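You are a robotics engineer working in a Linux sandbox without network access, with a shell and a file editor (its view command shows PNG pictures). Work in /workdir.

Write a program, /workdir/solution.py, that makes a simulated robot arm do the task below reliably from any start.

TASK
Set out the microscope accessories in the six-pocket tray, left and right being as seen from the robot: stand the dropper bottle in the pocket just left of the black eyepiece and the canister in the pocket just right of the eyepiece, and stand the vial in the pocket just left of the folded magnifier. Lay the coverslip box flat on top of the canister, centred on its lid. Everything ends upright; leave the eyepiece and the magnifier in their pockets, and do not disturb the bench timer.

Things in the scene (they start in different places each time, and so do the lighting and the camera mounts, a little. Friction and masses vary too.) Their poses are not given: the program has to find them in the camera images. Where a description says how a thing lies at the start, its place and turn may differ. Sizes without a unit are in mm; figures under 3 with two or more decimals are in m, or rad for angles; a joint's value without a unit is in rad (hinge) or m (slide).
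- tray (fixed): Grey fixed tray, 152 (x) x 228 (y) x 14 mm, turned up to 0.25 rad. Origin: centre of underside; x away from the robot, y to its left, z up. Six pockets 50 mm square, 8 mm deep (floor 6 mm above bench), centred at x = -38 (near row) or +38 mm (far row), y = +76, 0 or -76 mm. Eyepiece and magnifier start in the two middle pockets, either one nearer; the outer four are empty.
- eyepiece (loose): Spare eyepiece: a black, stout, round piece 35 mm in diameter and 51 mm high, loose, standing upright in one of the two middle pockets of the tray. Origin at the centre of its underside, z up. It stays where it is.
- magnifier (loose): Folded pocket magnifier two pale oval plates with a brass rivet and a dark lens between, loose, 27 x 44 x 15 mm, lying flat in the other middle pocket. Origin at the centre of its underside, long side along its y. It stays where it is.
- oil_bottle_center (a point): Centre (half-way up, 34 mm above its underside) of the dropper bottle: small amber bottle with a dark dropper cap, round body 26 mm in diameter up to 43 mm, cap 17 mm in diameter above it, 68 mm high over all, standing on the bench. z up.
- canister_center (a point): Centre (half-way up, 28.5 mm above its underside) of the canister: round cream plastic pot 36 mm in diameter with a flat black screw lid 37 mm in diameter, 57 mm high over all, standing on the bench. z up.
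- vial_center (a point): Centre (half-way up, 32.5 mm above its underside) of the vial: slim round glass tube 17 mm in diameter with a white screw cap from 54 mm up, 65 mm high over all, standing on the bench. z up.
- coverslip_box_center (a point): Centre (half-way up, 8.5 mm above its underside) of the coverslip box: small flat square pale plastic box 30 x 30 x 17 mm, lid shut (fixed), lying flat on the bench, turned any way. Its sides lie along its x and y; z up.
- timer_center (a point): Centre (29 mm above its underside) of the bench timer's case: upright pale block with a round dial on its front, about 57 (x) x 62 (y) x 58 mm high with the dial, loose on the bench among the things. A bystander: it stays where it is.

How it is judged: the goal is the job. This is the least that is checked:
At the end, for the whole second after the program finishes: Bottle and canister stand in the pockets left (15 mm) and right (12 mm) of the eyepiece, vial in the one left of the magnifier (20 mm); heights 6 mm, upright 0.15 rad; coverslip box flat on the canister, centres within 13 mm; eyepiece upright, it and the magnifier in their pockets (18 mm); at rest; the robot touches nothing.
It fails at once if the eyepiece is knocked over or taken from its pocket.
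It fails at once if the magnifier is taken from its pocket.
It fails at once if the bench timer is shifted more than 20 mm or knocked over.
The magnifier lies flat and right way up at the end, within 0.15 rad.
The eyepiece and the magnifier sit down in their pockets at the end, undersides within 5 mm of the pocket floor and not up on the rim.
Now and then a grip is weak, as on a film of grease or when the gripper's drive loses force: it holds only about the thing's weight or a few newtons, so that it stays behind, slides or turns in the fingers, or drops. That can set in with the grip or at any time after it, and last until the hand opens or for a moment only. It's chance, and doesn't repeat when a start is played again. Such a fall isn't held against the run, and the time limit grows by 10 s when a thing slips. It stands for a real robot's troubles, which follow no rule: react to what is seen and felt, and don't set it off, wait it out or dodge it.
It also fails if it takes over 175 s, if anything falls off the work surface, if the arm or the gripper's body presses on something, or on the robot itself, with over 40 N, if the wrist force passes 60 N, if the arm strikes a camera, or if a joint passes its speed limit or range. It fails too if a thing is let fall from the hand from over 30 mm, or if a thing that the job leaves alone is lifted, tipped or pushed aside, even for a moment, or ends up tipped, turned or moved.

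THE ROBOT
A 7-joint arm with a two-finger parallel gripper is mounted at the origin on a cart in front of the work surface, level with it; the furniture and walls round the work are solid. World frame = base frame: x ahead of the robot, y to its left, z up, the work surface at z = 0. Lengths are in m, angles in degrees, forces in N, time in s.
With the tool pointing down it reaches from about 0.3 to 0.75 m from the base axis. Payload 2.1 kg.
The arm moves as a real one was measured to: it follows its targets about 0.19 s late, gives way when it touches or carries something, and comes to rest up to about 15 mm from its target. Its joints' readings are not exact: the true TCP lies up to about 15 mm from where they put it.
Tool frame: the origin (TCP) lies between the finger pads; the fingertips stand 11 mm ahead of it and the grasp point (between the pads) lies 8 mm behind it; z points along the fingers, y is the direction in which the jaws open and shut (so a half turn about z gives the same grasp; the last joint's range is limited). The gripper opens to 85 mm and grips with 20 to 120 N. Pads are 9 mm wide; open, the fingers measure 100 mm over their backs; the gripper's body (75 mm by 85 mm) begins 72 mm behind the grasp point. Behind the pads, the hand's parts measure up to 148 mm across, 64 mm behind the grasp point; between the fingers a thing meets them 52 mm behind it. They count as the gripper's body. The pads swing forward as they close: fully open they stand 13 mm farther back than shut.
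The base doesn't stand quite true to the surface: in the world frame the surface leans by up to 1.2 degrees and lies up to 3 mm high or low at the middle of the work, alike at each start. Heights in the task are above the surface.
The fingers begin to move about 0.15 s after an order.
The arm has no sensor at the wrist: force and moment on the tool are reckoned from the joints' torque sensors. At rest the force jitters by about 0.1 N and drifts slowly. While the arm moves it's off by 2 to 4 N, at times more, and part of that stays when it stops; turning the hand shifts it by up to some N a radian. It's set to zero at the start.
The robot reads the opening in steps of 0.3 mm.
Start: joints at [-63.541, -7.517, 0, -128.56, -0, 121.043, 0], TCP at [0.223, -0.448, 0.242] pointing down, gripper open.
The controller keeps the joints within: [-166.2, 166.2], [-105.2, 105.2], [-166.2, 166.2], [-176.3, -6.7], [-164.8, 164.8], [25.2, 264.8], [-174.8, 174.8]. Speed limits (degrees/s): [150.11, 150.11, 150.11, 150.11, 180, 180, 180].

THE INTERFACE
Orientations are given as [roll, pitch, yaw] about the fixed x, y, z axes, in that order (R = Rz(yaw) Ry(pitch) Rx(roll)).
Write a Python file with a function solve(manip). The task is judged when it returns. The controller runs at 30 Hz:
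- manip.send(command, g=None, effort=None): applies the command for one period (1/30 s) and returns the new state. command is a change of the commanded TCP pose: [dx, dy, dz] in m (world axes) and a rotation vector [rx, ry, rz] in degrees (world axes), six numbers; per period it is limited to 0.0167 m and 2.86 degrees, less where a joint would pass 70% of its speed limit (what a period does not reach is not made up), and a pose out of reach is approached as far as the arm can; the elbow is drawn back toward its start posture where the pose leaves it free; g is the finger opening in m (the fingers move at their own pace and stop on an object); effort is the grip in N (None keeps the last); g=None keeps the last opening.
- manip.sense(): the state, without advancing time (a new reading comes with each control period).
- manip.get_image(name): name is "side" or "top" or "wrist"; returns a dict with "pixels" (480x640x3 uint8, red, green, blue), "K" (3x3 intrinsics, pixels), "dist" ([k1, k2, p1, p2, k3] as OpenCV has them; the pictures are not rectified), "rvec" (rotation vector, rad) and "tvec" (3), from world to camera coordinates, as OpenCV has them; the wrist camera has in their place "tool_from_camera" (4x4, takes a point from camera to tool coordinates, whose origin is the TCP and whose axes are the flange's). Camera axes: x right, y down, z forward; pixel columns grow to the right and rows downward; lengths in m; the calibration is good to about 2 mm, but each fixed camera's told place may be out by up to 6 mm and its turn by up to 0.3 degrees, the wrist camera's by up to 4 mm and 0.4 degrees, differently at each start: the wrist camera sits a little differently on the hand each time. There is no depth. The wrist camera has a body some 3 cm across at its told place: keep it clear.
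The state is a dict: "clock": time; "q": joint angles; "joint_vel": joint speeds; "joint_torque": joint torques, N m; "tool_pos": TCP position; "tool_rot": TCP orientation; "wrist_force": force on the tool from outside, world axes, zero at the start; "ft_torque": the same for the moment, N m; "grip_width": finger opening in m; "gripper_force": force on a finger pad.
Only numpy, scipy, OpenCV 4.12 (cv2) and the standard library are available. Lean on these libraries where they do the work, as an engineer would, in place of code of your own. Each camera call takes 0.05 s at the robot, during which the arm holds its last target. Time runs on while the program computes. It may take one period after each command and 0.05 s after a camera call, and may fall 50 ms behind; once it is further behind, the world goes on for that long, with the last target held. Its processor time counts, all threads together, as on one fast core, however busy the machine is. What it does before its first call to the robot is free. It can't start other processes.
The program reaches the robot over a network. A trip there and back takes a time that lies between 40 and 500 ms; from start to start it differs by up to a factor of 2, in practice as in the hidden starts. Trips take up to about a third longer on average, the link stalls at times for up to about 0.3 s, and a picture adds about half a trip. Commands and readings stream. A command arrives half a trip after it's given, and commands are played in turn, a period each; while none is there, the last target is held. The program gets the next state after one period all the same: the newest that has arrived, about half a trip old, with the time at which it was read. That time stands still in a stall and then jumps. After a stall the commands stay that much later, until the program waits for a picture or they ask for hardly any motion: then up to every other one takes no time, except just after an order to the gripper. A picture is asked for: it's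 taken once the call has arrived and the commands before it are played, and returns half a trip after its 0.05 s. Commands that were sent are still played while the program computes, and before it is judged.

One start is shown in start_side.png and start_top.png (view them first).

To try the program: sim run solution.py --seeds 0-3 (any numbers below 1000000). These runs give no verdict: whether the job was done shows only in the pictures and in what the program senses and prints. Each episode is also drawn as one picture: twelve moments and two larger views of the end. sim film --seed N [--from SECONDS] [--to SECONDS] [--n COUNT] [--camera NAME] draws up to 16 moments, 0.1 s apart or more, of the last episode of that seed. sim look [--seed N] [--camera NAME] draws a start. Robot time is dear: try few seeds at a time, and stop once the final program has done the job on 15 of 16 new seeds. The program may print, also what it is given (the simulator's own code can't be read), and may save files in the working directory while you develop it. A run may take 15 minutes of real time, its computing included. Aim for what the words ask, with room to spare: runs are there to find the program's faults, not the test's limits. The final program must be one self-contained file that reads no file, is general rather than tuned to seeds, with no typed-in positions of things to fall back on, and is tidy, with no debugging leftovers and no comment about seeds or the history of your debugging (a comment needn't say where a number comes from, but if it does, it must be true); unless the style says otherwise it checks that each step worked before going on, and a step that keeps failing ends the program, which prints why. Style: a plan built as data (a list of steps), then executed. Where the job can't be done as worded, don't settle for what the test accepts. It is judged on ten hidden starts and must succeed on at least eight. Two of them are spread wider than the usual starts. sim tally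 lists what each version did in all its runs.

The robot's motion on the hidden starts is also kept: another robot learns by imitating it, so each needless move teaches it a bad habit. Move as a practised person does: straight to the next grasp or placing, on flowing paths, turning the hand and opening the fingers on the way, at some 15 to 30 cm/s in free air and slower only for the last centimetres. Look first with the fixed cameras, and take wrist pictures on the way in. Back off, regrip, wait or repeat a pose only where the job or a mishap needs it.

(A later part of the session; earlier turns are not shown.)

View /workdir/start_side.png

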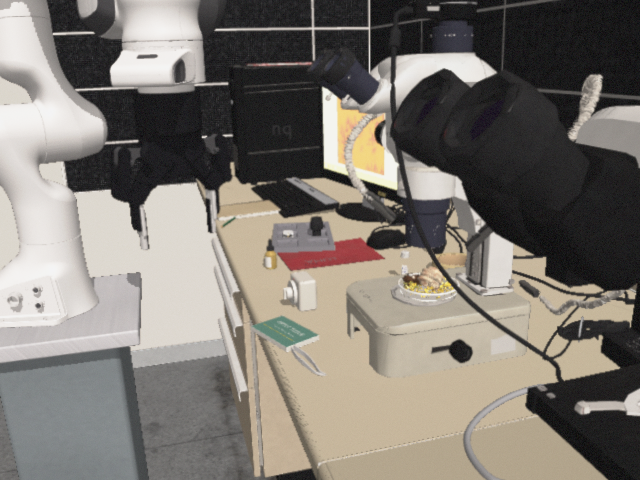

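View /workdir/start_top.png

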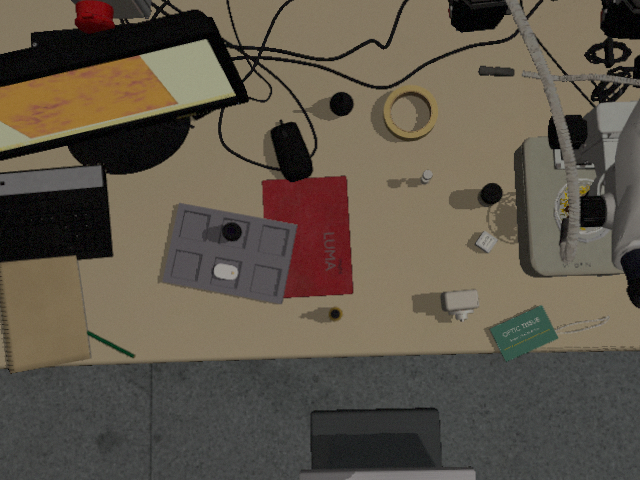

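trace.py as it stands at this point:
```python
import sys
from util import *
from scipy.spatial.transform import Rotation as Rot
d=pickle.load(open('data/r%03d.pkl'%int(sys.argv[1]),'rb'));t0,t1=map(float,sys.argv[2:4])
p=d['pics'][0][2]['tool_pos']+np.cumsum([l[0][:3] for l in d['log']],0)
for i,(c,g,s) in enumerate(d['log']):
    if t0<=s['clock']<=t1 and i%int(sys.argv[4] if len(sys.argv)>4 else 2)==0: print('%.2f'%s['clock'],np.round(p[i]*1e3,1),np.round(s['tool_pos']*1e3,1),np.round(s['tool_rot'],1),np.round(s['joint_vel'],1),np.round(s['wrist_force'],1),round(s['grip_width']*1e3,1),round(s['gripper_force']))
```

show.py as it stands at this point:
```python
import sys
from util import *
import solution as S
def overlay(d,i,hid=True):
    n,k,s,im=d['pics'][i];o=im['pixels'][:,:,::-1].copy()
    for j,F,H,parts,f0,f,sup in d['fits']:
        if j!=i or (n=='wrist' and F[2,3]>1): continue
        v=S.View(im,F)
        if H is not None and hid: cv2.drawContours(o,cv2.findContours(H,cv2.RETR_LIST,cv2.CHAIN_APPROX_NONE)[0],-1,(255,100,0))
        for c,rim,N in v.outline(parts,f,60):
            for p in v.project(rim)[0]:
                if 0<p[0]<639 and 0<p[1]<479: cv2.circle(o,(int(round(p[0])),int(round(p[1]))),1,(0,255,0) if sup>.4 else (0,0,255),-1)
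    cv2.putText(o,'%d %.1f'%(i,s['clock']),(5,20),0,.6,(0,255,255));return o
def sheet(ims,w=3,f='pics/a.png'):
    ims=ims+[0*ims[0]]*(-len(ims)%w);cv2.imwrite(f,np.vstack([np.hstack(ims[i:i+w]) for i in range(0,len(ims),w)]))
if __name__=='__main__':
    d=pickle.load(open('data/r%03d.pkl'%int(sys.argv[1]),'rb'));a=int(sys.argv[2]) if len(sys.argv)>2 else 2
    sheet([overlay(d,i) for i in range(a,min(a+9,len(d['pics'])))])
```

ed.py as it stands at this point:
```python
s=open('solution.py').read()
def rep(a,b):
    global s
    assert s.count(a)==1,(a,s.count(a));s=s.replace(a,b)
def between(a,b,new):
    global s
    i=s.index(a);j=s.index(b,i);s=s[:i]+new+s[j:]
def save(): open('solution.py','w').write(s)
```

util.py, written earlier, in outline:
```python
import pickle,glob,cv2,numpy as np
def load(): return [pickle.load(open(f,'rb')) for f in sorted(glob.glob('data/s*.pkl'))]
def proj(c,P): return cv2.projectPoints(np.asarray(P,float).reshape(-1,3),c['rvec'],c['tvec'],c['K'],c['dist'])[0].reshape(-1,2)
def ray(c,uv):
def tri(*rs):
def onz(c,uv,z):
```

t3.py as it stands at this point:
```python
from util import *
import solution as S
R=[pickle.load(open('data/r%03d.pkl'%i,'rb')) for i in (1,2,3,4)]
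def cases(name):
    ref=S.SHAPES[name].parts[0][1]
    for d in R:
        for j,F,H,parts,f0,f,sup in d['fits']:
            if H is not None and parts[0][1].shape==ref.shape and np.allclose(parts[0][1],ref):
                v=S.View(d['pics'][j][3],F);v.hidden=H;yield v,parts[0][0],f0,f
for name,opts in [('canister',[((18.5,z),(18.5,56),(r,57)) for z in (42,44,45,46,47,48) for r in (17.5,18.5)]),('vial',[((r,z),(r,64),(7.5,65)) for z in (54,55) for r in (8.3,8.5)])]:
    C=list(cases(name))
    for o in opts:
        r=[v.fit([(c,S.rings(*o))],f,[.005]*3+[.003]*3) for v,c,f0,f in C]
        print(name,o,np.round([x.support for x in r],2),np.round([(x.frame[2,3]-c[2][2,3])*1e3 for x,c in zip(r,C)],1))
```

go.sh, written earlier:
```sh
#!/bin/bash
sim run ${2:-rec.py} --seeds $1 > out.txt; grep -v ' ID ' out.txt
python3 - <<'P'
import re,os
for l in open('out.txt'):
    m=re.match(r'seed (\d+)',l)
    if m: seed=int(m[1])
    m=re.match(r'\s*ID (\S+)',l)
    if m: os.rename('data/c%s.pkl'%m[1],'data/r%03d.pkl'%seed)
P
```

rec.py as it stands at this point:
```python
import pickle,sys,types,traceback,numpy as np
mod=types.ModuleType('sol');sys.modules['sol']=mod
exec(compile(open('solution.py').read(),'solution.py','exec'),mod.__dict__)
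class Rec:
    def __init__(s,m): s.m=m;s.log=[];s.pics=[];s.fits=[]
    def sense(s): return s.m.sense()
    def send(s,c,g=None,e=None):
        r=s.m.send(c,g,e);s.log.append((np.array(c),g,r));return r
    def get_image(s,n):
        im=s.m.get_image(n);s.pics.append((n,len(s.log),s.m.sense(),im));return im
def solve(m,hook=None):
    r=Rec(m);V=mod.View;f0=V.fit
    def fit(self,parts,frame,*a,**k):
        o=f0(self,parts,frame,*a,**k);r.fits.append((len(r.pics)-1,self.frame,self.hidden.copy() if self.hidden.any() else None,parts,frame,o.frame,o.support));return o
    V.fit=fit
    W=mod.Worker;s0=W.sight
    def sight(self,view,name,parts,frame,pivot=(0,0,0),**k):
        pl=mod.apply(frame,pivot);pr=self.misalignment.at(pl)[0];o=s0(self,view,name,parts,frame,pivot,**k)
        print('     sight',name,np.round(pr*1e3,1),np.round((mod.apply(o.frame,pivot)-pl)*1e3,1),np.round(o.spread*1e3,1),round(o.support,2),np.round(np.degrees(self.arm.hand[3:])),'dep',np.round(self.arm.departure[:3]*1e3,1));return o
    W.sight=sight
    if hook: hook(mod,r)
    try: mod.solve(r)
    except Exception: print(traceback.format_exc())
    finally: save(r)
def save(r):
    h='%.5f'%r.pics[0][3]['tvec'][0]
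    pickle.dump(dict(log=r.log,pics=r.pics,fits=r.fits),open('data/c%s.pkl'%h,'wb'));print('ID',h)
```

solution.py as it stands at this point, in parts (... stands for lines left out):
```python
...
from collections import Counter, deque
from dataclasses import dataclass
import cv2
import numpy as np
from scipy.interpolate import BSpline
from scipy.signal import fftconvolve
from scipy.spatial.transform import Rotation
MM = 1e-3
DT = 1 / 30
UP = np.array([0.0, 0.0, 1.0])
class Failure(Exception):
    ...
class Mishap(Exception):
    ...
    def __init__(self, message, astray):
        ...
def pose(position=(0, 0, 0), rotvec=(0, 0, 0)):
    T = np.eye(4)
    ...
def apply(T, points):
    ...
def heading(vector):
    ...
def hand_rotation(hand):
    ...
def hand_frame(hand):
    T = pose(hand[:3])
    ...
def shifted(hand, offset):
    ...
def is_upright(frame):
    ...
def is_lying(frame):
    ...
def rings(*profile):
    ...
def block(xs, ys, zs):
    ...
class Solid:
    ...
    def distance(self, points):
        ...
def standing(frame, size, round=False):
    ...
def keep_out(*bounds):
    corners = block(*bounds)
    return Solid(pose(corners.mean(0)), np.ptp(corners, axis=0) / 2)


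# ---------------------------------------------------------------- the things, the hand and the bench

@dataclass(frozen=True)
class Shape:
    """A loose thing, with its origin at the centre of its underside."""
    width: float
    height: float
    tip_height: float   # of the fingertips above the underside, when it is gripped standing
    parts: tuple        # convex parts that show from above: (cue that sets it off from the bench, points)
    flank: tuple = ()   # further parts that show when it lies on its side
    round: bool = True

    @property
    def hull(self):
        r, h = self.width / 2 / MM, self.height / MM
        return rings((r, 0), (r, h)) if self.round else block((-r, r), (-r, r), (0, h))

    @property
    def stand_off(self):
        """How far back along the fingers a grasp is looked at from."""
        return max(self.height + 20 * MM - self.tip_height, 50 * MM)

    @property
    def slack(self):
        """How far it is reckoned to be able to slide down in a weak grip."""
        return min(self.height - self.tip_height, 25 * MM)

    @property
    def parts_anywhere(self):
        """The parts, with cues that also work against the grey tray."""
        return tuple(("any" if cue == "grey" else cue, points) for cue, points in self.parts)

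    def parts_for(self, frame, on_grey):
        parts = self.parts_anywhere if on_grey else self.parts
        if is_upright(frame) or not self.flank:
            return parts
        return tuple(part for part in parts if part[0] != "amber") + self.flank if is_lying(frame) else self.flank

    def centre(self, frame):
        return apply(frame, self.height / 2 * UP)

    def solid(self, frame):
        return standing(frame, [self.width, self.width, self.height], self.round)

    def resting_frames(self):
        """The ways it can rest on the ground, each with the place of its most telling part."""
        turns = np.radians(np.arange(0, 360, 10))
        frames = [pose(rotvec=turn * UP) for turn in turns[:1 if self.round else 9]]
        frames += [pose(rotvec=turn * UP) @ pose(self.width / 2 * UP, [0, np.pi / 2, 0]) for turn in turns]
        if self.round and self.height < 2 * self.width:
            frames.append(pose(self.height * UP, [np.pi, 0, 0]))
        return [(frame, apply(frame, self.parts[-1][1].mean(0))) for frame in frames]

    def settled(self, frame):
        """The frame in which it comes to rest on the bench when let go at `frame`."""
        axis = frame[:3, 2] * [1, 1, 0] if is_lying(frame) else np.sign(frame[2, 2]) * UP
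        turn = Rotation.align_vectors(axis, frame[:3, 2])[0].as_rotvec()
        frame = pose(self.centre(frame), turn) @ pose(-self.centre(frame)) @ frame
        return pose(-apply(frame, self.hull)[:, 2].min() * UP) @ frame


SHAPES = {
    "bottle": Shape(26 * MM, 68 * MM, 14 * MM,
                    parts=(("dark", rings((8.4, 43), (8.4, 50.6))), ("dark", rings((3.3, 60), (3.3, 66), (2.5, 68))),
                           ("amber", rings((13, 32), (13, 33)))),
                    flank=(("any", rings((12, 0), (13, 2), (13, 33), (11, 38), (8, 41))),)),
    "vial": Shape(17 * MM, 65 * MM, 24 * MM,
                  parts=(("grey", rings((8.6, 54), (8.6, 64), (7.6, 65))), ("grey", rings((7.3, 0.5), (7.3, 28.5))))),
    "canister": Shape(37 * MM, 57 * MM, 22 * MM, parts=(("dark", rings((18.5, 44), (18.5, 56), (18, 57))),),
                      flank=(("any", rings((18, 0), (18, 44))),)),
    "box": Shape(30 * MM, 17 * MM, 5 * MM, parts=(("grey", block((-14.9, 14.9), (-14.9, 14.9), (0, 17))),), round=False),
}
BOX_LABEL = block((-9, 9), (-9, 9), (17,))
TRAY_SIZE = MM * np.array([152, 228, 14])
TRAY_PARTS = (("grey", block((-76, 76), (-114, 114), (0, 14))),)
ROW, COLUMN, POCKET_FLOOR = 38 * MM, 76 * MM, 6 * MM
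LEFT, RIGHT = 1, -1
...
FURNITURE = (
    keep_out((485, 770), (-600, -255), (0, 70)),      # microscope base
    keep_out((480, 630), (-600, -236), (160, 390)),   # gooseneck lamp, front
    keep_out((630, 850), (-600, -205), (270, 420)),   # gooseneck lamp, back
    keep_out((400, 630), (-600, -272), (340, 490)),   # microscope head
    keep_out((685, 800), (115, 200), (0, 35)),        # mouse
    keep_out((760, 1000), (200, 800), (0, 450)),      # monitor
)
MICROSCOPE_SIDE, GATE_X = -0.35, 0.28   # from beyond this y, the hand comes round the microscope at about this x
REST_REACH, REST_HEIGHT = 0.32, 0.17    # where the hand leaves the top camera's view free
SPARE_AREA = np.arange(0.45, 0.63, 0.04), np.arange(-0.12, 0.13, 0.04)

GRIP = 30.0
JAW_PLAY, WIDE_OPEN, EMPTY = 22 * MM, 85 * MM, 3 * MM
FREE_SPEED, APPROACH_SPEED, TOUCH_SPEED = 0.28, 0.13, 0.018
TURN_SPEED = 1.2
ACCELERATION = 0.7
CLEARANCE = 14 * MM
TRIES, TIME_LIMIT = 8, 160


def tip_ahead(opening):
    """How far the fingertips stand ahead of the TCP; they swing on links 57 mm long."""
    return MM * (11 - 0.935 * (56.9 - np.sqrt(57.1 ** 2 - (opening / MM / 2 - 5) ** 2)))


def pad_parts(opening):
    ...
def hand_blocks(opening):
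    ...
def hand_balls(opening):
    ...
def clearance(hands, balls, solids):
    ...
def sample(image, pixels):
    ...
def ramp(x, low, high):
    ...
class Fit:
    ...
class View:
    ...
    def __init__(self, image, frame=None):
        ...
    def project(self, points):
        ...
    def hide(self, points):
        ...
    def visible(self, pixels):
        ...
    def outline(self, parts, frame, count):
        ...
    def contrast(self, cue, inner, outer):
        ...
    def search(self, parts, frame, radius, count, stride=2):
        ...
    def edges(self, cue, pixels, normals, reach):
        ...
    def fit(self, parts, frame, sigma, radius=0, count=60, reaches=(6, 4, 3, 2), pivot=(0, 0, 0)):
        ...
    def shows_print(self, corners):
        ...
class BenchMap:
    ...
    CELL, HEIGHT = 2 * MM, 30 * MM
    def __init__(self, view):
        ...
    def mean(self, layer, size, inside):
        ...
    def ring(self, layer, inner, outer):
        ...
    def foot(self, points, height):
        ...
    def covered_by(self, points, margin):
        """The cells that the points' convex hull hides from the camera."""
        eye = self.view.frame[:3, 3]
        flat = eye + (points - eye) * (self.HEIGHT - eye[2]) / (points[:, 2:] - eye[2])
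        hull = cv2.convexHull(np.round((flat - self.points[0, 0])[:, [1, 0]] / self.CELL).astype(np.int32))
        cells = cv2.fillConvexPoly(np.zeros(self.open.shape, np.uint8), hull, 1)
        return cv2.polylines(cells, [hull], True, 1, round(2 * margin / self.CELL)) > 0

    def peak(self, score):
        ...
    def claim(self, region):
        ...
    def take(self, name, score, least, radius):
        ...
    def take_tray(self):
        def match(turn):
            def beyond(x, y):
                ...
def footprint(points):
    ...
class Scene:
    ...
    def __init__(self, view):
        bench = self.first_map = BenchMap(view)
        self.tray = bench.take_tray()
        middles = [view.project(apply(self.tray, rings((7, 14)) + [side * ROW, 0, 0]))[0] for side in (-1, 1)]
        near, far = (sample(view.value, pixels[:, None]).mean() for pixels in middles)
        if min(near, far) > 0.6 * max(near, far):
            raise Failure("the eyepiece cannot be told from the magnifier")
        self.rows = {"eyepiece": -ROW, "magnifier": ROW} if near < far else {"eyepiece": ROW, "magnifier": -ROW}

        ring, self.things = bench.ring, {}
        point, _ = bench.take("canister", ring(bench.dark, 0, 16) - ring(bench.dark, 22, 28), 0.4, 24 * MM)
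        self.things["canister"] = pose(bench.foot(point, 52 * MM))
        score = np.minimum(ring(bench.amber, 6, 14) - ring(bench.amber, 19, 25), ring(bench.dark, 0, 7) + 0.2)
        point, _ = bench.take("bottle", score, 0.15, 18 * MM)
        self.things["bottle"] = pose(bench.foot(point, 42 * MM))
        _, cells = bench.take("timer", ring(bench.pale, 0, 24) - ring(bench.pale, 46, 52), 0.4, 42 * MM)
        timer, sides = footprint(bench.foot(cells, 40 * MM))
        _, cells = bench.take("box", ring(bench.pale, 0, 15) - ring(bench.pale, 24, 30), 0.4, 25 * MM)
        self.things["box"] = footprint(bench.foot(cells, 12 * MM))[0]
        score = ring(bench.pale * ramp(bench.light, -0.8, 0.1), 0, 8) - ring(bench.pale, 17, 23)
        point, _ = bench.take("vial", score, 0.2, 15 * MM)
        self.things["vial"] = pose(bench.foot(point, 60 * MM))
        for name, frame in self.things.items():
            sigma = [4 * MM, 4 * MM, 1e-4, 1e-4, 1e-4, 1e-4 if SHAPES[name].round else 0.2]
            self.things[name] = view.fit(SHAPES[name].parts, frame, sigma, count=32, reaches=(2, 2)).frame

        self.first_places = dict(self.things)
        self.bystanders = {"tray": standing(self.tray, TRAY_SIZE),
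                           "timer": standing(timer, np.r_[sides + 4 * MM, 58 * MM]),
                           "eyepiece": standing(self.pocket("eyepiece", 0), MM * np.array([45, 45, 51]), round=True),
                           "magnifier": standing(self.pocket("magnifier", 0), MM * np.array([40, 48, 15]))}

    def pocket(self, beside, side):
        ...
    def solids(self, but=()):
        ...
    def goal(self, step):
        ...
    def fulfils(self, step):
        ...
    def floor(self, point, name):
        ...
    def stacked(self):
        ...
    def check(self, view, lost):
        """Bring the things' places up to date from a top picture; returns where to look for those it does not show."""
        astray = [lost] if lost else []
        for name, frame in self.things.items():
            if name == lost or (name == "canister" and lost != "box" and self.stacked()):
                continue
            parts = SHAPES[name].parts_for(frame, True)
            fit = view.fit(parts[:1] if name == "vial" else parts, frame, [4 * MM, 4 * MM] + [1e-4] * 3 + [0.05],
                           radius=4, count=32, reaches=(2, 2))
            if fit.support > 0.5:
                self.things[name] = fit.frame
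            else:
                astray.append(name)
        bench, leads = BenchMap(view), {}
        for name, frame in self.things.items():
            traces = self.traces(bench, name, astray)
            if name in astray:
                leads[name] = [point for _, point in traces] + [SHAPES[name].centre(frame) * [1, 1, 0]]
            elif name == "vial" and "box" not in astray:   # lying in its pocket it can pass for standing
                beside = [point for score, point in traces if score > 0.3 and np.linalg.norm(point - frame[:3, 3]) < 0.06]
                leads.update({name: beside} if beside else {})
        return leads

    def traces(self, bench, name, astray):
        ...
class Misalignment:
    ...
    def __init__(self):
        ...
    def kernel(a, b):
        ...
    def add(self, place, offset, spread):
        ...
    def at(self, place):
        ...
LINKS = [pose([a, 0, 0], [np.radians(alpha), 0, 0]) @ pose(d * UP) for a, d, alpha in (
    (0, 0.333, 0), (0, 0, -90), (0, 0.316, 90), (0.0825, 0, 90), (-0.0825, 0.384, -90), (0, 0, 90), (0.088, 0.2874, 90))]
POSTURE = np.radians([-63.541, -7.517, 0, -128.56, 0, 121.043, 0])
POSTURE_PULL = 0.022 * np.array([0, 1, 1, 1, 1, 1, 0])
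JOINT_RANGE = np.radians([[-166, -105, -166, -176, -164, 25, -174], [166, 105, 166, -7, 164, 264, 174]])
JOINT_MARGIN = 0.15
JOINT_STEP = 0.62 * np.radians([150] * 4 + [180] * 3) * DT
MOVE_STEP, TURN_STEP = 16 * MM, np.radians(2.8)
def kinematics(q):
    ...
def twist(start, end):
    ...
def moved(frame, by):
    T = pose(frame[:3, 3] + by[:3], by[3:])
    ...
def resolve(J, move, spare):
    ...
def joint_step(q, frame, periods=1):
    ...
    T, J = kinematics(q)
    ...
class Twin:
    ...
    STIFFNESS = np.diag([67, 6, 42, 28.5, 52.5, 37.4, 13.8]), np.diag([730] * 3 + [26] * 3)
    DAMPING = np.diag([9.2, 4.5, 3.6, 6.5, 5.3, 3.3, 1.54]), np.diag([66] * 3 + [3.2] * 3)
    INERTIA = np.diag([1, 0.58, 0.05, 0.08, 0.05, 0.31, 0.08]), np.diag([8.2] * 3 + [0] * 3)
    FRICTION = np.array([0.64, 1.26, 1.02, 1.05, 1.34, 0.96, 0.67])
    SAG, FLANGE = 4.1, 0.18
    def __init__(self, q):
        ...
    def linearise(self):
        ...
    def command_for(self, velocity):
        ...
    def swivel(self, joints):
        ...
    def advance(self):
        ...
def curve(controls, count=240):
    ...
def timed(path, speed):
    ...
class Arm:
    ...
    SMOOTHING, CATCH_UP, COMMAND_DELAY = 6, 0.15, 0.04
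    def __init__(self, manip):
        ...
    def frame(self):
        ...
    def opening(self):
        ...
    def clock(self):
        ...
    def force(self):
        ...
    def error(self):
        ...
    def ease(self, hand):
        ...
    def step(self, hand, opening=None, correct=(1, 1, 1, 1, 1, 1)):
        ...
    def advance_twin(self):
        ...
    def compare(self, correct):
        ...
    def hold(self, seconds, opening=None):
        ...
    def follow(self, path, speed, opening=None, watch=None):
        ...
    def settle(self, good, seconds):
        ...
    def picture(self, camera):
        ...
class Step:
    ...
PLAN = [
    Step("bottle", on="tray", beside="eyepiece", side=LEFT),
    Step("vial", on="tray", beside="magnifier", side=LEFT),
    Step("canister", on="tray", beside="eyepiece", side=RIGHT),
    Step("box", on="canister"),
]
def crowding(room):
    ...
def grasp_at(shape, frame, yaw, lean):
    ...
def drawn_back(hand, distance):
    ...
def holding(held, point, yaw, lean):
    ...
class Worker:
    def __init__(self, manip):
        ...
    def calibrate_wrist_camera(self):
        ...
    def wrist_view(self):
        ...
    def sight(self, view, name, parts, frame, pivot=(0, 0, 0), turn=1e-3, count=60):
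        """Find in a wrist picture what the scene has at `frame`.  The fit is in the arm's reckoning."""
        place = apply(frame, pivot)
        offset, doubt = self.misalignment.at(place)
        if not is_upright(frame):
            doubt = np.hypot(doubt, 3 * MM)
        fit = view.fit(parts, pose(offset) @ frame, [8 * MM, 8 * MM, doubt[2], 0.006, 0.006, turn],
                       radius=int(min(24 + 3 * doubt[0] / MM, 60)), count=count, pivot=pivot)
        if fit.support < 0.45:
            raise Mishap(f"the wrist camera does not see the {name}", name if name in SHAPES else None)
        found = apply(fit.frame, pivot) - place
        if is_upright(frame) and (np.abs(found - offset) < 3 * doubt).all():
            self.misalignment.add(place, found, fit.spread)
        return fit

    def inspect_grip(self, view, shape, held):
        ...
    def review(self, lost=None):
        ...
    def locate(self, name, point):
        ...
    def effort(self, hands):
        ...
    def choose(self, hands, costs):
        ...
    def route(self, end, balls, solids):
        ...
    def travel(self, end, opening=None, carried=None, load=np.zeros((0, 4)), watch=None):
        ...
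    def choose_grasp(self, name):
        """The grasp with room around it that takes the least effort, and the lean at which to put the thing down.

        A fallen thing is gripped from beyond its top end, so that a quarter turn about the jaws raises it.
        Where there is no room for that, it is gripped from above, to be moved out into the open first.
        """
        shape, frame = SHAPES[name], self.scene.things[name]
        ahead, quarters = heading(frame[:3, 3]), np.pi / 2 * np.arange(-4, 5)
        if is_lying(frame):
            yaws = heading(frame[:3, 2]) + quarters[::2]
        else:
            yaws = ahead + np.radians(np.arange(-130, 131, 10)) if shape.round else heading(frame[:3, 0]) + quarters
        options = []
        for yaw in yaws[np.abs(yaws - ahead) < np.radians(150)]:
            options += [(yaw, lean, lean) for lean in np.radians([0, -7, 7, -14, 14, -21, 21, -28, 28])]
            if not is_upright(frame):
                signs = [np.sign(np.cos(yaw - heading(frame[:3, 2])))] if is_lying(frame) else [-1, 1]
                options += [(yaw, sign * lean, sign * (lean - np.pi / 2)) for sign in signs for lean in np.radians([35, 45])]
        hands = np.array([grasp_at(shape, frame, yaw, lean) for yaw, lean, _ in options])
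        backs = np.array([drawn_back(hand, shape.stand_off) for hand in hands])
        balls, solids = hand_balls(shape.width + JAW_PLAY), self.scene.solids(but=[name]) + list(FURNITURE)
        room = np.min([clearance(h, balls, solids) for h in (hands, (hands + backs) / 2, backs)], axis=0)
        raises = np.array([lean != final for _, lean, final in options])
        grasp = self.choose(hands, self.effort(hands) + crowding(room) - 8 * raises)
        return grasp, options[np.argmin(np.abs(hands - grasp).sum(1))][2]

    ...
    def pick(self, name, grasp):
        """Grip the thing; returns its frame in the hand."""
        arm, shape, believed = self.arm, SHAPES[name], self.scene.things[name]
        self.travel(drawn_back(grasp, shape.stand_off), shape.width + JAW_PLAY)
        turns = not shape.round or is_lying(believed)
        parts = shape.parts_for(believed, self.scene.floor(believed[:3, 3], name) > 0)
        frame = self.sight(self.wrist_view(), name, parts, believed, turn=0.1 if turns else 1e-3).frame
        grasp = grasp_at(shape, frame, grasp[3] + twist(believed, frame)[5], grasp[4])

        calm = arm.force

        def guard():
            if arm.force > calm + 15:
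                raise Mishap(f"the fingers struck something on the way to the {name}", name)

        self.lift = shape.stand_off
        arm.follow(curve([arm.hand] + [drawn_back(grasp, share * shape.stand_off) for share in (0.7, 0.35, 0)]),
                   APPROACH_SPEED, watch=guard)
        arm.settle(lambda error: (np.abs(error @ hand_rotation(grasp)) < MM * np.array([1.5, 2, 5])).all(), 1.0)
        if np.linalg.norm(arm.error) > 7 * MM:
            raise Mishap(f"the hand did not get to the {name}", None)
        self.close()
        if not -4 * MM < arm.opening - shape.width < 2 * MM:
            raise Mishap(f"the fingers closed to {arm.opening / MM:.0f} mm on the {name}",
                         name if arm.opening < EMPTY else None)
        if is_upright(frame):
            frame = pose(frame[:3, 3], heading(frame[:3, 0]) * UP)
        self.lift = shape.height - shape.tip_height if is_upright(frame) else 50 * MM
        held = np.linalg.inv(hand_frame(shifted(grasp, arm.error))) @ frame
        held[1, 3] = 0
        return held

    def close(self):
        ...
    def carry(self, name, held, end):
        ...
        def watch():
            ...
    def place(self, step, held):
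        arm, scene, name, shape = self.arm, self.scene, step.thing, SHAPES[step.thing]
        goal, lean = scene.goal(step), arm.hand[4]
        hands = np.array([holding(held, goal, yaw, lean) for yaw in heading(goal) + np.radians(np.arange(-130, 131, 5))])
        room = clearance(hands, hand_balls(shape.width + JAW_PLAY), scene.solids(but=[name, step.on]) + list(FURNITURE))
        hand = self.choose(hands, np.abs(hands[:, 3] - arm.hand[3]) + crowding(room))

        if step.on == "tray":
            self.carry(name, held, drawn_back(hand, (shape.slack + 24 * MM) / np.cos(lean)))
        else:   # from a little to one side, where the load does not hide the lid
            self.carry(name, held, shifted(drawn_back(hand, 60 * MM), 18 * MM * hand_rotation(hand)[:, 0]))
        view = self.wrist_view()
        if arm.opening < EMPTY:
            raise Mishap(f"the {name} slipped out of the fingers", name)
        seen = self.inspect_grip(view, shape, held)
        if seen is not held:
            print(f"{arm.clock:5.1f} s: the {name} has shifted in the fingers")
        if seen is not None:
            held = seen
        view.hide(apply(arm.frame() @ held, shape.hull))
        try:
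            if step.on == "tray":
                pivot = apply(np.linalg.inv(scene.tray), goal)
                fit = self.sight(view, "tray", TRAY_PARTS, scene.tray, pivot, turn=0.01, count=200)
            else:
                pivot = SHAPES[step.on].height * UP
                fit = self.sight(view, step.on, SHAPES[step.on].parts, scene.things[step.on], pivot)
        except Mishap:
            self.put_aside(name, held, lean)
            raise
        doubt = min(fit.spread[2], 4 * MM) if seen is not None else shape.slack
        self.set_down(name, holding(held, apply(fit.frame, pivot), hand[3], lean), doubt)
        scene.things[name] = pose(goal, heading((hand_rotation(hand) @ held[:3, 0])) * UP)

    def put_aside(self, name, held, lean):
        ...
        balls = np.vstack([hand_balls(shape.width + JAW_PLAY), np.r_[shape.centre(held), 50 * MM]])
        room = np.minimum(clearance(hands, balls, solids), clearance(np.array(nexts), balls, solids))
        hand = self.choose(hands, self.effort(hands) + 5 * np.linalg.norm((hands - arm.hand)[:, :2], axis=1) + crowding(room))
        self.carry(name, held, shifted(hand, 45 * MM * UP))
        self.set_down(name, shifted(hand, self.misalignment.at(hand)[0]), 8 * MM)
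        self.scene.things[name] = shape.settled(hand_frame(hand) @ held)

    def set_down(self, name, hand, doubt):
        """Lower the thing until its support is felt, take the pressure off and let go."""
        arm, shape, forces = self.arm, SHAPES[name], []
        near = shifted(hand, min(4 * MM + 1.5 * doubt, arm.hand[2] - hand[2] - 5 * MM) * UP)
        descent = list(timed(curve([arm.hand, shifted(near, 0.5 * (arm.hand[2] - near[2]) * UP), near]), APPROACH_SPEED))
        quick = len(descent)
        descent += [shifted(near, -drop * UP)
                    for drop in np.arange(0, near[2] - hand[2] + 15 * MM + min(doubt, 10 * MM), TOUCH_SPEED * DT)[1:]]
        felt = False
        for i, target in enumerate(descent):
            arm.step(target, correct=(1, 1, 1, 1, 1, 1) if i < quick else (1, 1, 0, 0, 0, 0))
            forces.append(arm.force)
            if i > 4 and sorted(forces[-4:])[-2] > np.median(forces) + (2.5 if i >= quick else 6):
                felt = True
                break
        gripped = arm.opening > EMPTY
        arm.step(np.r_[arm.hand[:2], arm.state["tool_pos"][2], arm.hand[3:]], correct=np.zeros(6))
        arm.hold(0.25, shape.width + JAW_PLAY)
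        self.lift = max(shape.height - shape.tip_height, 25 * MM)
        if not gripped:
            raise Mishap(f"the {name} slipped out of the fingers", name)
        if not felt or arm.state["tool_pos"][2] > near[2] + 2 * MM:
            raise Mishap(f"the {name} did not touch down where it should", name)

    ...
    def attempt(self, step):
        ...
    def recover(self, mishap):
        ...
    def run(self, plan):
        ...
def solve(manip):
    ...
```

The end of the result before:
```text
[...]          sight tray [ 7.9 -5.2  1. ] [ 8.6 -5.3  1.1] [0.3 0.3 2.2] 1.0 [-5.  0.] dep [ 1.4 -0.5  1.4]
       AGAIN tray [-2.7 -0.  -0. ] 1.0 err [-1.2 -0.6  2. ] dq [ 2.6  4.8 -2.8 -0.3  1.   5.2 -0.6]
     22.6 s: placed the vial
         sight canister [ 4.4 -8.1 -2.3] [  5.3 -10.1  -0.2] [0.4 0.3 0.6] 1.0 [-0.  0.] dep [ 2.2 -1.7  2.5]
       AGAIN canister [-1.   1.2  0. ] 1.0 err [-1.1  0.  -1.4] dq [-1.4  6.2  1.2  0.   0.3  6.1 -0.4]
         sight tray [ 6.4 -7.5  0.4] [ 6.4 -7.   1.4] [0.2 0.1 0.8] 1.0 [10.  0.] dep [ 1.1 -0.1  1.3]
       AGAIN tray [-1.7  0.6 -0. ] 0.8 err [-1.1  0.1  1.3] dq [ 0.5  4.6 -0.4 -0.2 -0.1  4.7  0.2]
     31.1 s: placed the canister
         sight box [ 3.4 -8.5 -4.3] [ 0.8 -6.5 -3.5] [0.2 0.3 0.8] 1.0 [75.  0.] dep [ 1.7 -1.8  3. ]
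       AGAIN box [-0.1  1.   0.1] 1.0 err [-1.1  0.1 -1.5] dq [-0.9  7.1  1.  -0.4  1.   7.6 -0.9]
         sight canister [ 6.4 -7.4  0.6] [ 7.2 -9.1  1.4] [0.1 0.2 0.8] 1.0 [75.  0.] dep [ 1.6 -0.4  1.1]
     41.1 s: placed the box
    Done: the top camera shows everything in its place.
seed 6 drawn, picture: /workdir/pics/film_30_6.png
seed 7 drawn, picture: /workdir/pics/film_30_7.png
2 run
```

```bash
cd /workdir; python3 trace.py 7 9.6 12.2; python3 - <<'E'
from show import *
ims=[]
for i in (5,6,7):
    d=pickle.load(open('data/r%03d.pkl'%i,'rb'));sc=S.Scene(S.View(d['pics'][0][3]))
    j=[k for k,p in enumerate(d['pics']) if p[0]=='top'][-1]
    F=[f for f in d['fits'] if f[0]==j];print([(round(f[-1],2),((f[-2]-f[-3])[:2,3]*1e3).round(1)) for f in F])
    sc.things=dict(bottle=sc.pocket('eyepiece',1),vial=sc.pocket('magnifier',1),canister=sc.pocket('eyepiece',-1),box=F[[len(f[3][0][1]) for f in F].index(8)][-2])
    v=S.View(d['pics'][j][3]);print(sc.check(v,None),[sc.traces(S.BenchMap(v),n,[]) for n in sc.things])
    c=v.project([sc.tray[:3,3]])[0][0].astype(int);ims.append(cv2.resize(cv2.convertScaleAbs(d['pics'][j][3]['pixels'][c[1]-60:c[1]+60,c[0]-80:c[0]+80,::-1],alpha=1.5),None,fx=4,fy=4,interpolation=cv2.INTER_CUBIC))
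sheet(ims)
E
```

View /workdir/pics/a.png

```text
10.01 [643.3 307.6  79. ] [638.7 302.2  76.2] [179.9   0.2  16.1] [ 0.5 -0.  -0.3  0.   0.1  0.   0. ] [-3.8  1.8  0.7] 24.7 29
10.07 [649.5 310.9  73. ] [638.6 302.3  76.1] [179.9   0.2  16.1] [ 0.2  0.  -0.2 -0.   0.  -0.   0. ] [-3.9  1.7  0.7] 24.7 29
10.14 [651.1 311.7  65.4] [638.6 302.3  76.1] [179.9   0.2  16.1] [ 0.   0.  -0.1 -0.1 -0.1  0.   0. ] [-3.9  1.8  0.7] 24.7 29
10.21 [653.7 312.8  55.4] [638.6 302.3  76.1] [179.9   0.2  16.1] [ 0.  -0.  -0.1  0.   0.   0.   0. ] [-3.9  1.7  0.7] 24.7 29
10.28 [654.7 313.1  48.4] [638.7 302.2  76.1] [179.9   0.2  16.1] [ 0.5  0.1 -0.9  0.1  0.7  0.4 -0. ] [-3.9  1.8  0.6] 24.7 29
10.34 [654.9 313.2  42.3] [639.5 302.4  75.8] [179.9   0.1  16.1] [ 1.6  3.  -2.   2.9  1.   2.3 -0. ] [-4.   1.4  0.9] 24.7 29
10.41 [653.7 312.5  40.6] [640.9 303.   73.8] [179.9   0.   16. ] [ 2.2  7.4 -2.6  4.9  0.9  3.9 -0. ] [-4.3  1.6  1.4] 24.7 29
10.47 [652.6 311.8  40.5] [642.2 303.6  69.8] [179.9  -0.   16. ] [ 2.6 11.4 -3.1  6.   0.7  6.1 -0.6] [-3.9  2.3  1.4] 24.7 29
10.54 [651.4 311.2  41. ] [643.8 304.4  62. ] [179.9  -0.1  16. ] [ 2.7 14.1 -3.3  5.5  0.9  8.8 -0.9] [-3.5  2.1  0.6] 24.7 29
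10.61 [650.1 310.6  38.8] [644.8 304.9  53.6] [180.  -0.  16.] [ 2.6 13.8 -3.3  3.7  0.9  9.4 -0.9] [-2.6  1.6  0.3] 24.7 29
10.67 [650.3 310.7  35.6] [645.  305.   46.4] [180.   0.  16.] [ 2.3 11.3 -3.1  1.8  1.1  8.4 -1. ] [-2.5  1.7 -0.1] 24.7 29
10.74 [652.1 311.7  32.9] [644.8 304.9  39.3] [180.    0.1  16. ] [ 2.   6.3 -2.7  0.   1.3  5.4 -1. ] [-3.3  0.8 -1.1] 24.7 29
10.81 [653.1 312.4  31.5] [644.6 304.8  36. ] [180.    0.1  16. ] [ 1.8  2.7 -2.4  0.   1.7  2.8 -1.1] [-3.2  0.9 -0.3] 24.7 29
10.88 [652.9 312.2  30.4] [644.7 304.8  34.8] [180.    0.1  16. ] [ 1.7  0.5 -2.2 -0.   2.   1.1 -1.1] [-3.1  1.   0.1] 24.7 29
10.94 [652.6 312.   29.3] [644.8 304.9  34.6] [180.    0.1  16. ] [ 1.8  0.3 -2.2 -0.   2.1  1.3 -1. ] [-2.9  1.2  0.8] 24.7 29
11.01 [652.3 311.8  28.2] [644.9 305.   34.1] [-180.     0.1   16. ] [ 1.9  1.1 -2.2  0.7  1.9  0.6 -1. ] [-2.8  1.4  0.5] 24.7 29
11.07 [651.8 311.5  27. ] [645.1 305.2  33.4] [-180.     0.1   16. ] [ 1.9  1.9 -2.1  1.2  1.8  0.9 -0.9] [-2.8  1.4  0.4] 24.7 29
11.14 [651.2 311.2  25.9] [645.3 305.4  32.3] [-180.     0.1   16. ] [ 1.8  2.  -2.2  0.6  1.7  1.6 -0.8] [-2.7  1.3  0.3] 24.7 29
11.21 [650.7 310.8  24.8] [645.6 305.6  32. ] [-180.    0.   16.] [ 1.7  0.2 -2.   0.3  1.7  0.7 -0.8] [-2.6  1.3  0.7] 24.7 29
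11.28 [644.  307.1  39. ] [645.7 305.7  31.9] [-180.   -0.   16.] [ 1.6  0.2 -1.9  0.2  1.6  0.5 -0.8] [-3.   1.   2.6] 24.7 30
11.34 [637.7 304.3  40.1] [645.9 305.7  31.8] [-180.    -0.1   16. ] [ 1.5 -0.1 -1.9  0.1  1.5  0.5 -0.8] [-3.2  0.7  3.7] 24.7 30
11.37 [637.4 304.1  43.5] [645.9 305.8  31.8] [-180.    -0.1   16. ] [ 1.5 -0.  -1.8  0.   1.5  0.6 -0.8] [-3.2  0.6  3.8] 24.7 30
11.37 [641.5 306.2  29.9] [645.9 305.8  31.8] [-180.    -0.1   16. ] [ 1.5 -0.  -1.8  0.   1.5  0.6 -0.8] [-3.2  0.6  3.8] 24.7 30
11.37 [643.2 306.9  37. ] [645.9 305.8  31.8] [-180.    -0.1   16. ] [ 1.5 -0.  -1.8  0.   1.5  0.6 -0.8] [-3.2  0.6  3.8] 24.7 30
12.14 [643.1 307.1  37. ] [641.5 303.1  35.4] [179.8   0.5  16. ] [ 0.6  0.4 -0.8 -0.1  0.5  0.4 -0.3] [-1.7  0.4 -0.8] 24.7 29
12.20 [643.2 306.8  37.1] [641.5 303.1  35.3] [179.8   0.5  16. ] [ 0.4 -0.2 -0.4  0.   0.3  0.3 -0.1] [-1.5  0.3 -0.5] 24.7 29
[(np.float64(0.94), array([ 2.8, -0.1])), (np.float64(0.66), array([3. , 0.1])), (np.float64(1.0), array([ 6.4, -0.2])), (np.float64(1.0), array([ 6.4, -0.2]))]
{} [[], [(np.float32(1.0000001), array([0.3759, 0.0801, 0.    ])), (np.float32(1.0000001), array([0.3759, 0.1262, 0.    ]))], [], [(np.float32(1.0000001), array([0.3759, 0.0801, 0.    ])), (np.float32(1.0000001), array([0.3759, 0.1262, 0.    ]))]]
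[(np.float64(0.9), array([ 1.1, -2.6])), (np.float64(0.97), array([ 3.6, -3.4])), (np.float64(0.47), array([-0.2, -1.5]))]
{'vial': [array([0.6228, 0.4294, 0.    ]), array([0.3759, 0.1725, 0.    ]), array([0.6169, 0.4167, 0.    ])]} [[], [(np.float32(0.31910646), array([0.3759, 0.1725, 0.    ]))], [], [(np.float32(0.31910646), array([0.3759, 0.1725, 0.    ]))]]
[(np.float64(1.0), array([-4.4, -3. ])), (np.float64(0.94), array([ 1.7, -2.4])), (np.float64(0.88), array([-0.1,  1. ]))]
{} [[], [(np.float32(1.0000001), array([0.3758, 0.0921, 0.    ])), (np.float32(0.27728215), array([0.3758, 0.1382, 0.    ]))], [], [(np.float32(1.0000001), array([0.3758, 0.0921, 0.    ])), (np.float32(0.27728215), array([0.3758, 0.1382, 0.    ]))]]
```

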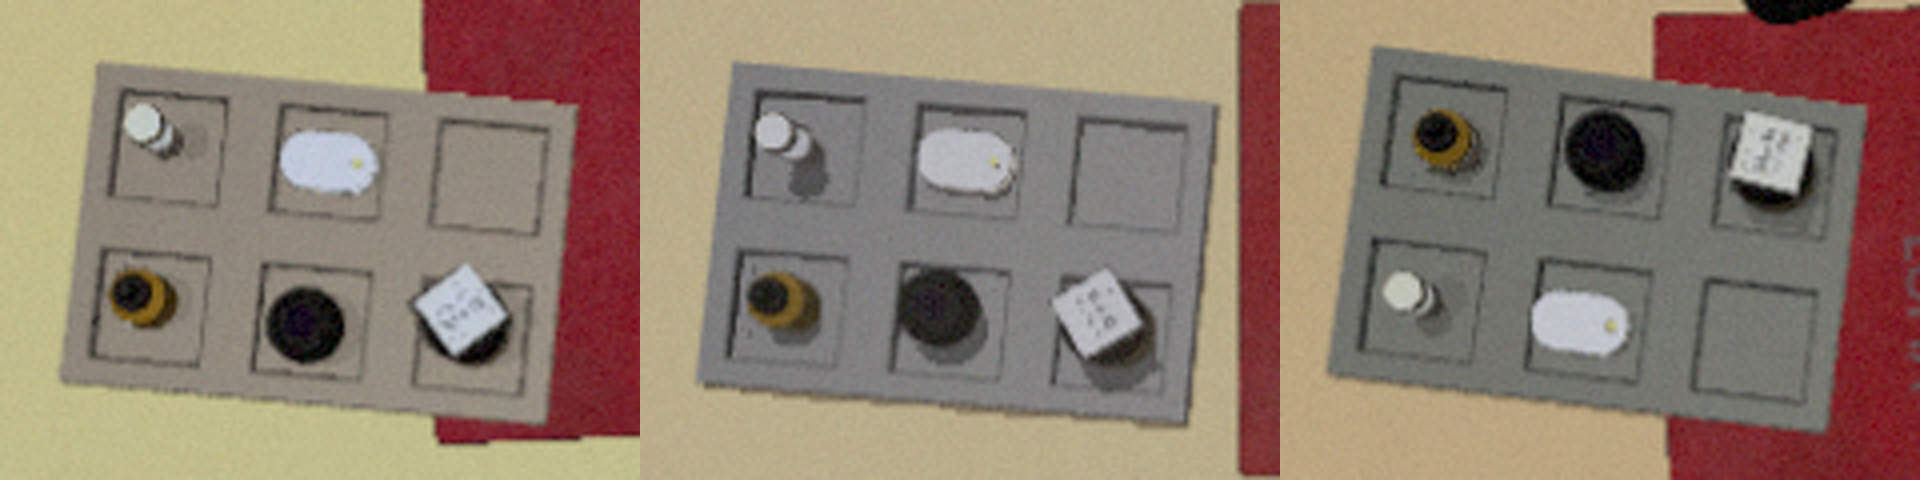

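```bash
cd /workdir; python3 - <<'E'
from ed import *
rep("0.32, 0.17 ","0.29, 0.23 ")
between("        astray = [lost] if lost","        for name, frame in self.things.items():\n            traces",'''        bench, leads, astray = BenchMap(view), {}, [lost] if lost else []
        for name, frame in self.things.items():
            if name == lost or (name == "canister" and lost != "box" and self.stacked()):
                continue
            parts = SHAPES[name].parts_for(frame, True)
            fit = view.fit(parts[:1] if name == "vial" else parts, frame, [4 * MM, 4 * MM] + [1e-4] * 3 + [0.05],
                           radius=4, count=32, reaches=(2, 2))
            change = (bench.light - self.first_map.light)[bench.covered_by(apply(fit.frame, parts[0][1]), 0)]
            at_first_place = np.linalg.norm((frame - self.first_places[name])[:3, 3]) < 10 * MM
            if fit.support > 0.35 and (at_first_place or np.abs(change).sum() > 0.08 * change.size):
                self.things[name] = fit.frame
            else:
                astray.append(name)
''')
rep("round(2 * margin / self.CELL))","max(1, round(2 * margin / self.CELL)))")
rep('''        if not is_upright(frame):
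            doubt = np.hypot(doubt, 3 * MM)
''','''        unusual = 12 * MM * abs(self.arm.hand[4])   # a leaning wrist has errors of its own
        doubt = np.hypot(doubt, unusual + (0 if is_upright(frame) else 3 * MM))
''')
rep("add(place, found, fit.spread)","add(place, found, np.hypot(fit.spread, unusual))")
rep('''    def set_down(self''','''    def aimed(self, hand):
        """The pose to ask for so that the hand comes down to where the wrist picture put `hand`."""
        return shifted(hand, (self.arm.hand[2] - hand[2]) * apply(pose(rotvec=heading(hand) * UP), DESCENT_DRIFT))

    def set_down(self''')
rep("grasp = grasp_at(shape, frame, grasp[3] + twist(believed, frame)[5], grasp[4])","seen = grasp_at(shape, frame, grasp[3] + twist(believed, frame)[5], grasp[4])\n        grasp = self.aimed(seen)")
rep("hand_frame(shifted(grasp, arm.error))","hand_frame(shifted(seen, arm.error))")
rep("holding(held, apply(fit.frame, pivot), hand[3], lean), doubt)","self.aimed(holding(held, apply(fit.frame, pivot), hand[3], lean)), doubt)")
rep("CLEARANCE = 14 * MM\n","CLEARANCE = 14 * MM\nDESCENT_DRIFT = -0.025, 0.024, 0   # outward and leftward, per length of descent, that the joint readings miss\n")
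rep('''        arm.step(np.r_[arm.hand[:2], arm.state["tool_pos"][2], arm.hand[3:]], correct=np.zeros(6))
        arm.hold(0.25, shape.width + JAW_PLAY)
''','''        eased = shifted(arm.hand, max(arm.error[2] - 2 * MM, 0) * UP)
        for target in np.linspace(arm.hand, eased, 7):
            arm.step(target, shape.width + JAW_PLAY, correct=np.zeros(6))
''')
save()
E
cat > t3.py <<'E'
from util import *
import solution as S
R=[pickle.load(open('data/r%03d.pkl'%i,'rb')) for i in (0,1,2,3,4,5,6,7)]
C=[]
for d in R:
    F=[f for f in d['fits'] if f[2] is not None]
    k=[f for f in F if f[3][0][0]=='grey' and len(f[3][0][1])==120][0];c=[f for f in F if f[3][0][0]=='dark' and len(f[3])==1][0];b=F[0]
    v=S.View(d['pics'][k[0]][3],k[1]);v.hidden=k[2];C.append((v,k[-2],(c[-2][2,3]+b[-2][2,3])/2))
cap=("grey", S.rings((8.6, 54), (8.6, 64), (7.6, 65)))
for name,parts in [('cap',(cap,))]+[((r,h),(cap,('grey',S.rings((r,.5),(r,h))))) for r in (7,7.3,7.6) for h in (27,28.5,30)]:
    r=[v.fit(parts,f,[.008,.008,.004,.006,.006,.001],radius=10) for v,f,z in C]
    print(name,np.round([x.support for x in r],2),np.round([(x.frame[2,3]-c[2])*1e3 for x,c in zip(r,C)],1))
E
python3 t3.py
```

```text
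cap [0.77 0.78 0.87 0.77 0.77 0.77 1.   0.7 ] [ 1.5  2.  -1.3  2.5  0.8  1.9 -1.8 -1.4]
(7, 27) [0.64 0.72 0.8  0.77 0.73 0.72 0.85 0.75] [ 1.   1.2 -1.6 -1.2 -3.9 -2.1 -1.5 -2.9]
(7, 28.5) [0.64 0.72 0.82 0.78 0.74 0.72 0.95 0.76] [ 1.   1.3 -1.5 -0.8 -3.7 -2.2 -1.5 -2.9]
(7, 30) [0.64 0.72 0.83 0.78 0.76 0.68 0.88 0.76] [ 1.1  1.3 -1.6 -0.5 -3.6 -1.5 -1.5 -2.9]
(7.3, 27) [0.66 0.75 0.79 0.77 0.73 0.56 0.87 0.77] [ 0.2 -1.2 -2.3 -1.8 -4.4 -2.6 -2.2 -4.7]
(7.3, 28.5) [0.66 0.73 0.82 0.65 0.73 0.59 0.95 0.78] [ 0.5 -0.5 -2.4 -1.2 -4.3 -1.9 -2.2 -4.7]
(7.3, 30) [0.67 0.72 0.78 0.65 0.71 0.61 0.84 0.77] [ 0.6 -0.3 -2.4 -0.  -3.8 -1.4 -2.1 -4.7]
(7.6, 27) [0.72 0.73 0.71 0.69 0.69 0.54 0.85 0.7 ] [-3.1 -7.  -2.5 -4.7 -6.  -5.9 -2.4 -7.5]
(7.6, 28.5) [0.7  0.73 0.72 0.63 0.68 0.55 0.78 0.7 ] [-3.  -7.  -2.5 -5.6 -5.7 -6.3 -2.4 -7.5]
(7.6, 30) [0.68 0.72 0.65 0.65 0.68 0.54 0.72 0.7 ] [-2.3 -7.1 -2.5 -3.4 -5.9 -6.5 -2.4 -7.5]
```

```bash
cd /workdir; sed -i 's/rings((8.6, 54), (8.6, 64), (7.6, 65))), ("grey", rings((7.3, 0.5), (7.3, 28.5)))/rings((8.5, 54), (8.5, 64), (7.5, 65))), ("grey", rings((7.1, 0.5), (7.1, 28.5)))/' solution.py; sed -i "s/print('     sight'/QUIET or print('     sight'/; 1i QUIET=True" rec.py; echo "{'bottle':26,'vial':30,'canister':26,'box':22}" > which.txt; ./go.sh 8-9 drop.py
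```

```text
seed 8: ran (129.23 s, 2.52 s of it while the program computed)
  peaks (forces smoothed over 0.04 s; joint_speed as a share of its limit): {'wrist_N': 16.13, 'joint_speed': 0.62}
  printed:
      (forced drop)
      8.0 s: the bottle slipped out of the fingers
     13.1 s: found the bottle fallen over
     20.4 s: put the fallen bottle down in the open
     28.2 s: put the fallen bottle down in the open
     36.8 s: placed the bottle
      (forced drop)
     43.3 s: the vial slipped out of the fingers
     48.1 s: found the vial fallen over
     56.8 s: put the fallen vial down in the open
     64.6 s: placed the vial
      (forced drop)
     70.8 s: the canister slipped out of the fingers
     75.5 s: found the canister fallen over
     84.7 s: put the fallen canister down in the open
     92.2 s: placed the canister
      (forced drop)
     97.4 s: the box slipped out of the fingers
    102.5 s: found the box fallen over
    109.6 s: put the fallen box down in the open
    117.1 s: put the fallen box down in the open
    125.3 s: placed the box
    Done: the top camera shows everything in its place.
seed 9: ran (63.98 s, 2.86 s of it while the program computed)
  peaks (forces smoothed over 0.04 s; joint_speed as a share of its limit): {'wrist_N': 51.56, 'joint_speed': 0.4}
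  printed:
      (forced drop)
      6.9 s: the bottle slipped out of the fingers
     12.1 s: found the bottle fallen over
     17.8 s: the hand did not get to the bottle
     20.9 s: the fingers struck something on the way to the bottle
     27.1 s: found the bottle fallen over
     32.6 s: the hand did not get to the bottle
     35.7 s: the fingers struck something on the way to the bottle
     41.9 s: found the bottle fallen over
     47.4 s: the hand did not get to the bottle
     50.5 s: the fingers struck something on the way to the bottle
     56.7 s: found the bottle fallen over
     62.2 s: the hand did not get to the bottle
    Stopped: the bottle is still not in place after 8 tries.
seed 8 drawn, picture: /workdir/pics/film_32_8.png
seed 9 drawn, picture: /workdir/pics/film_32_9.png
2 run
```

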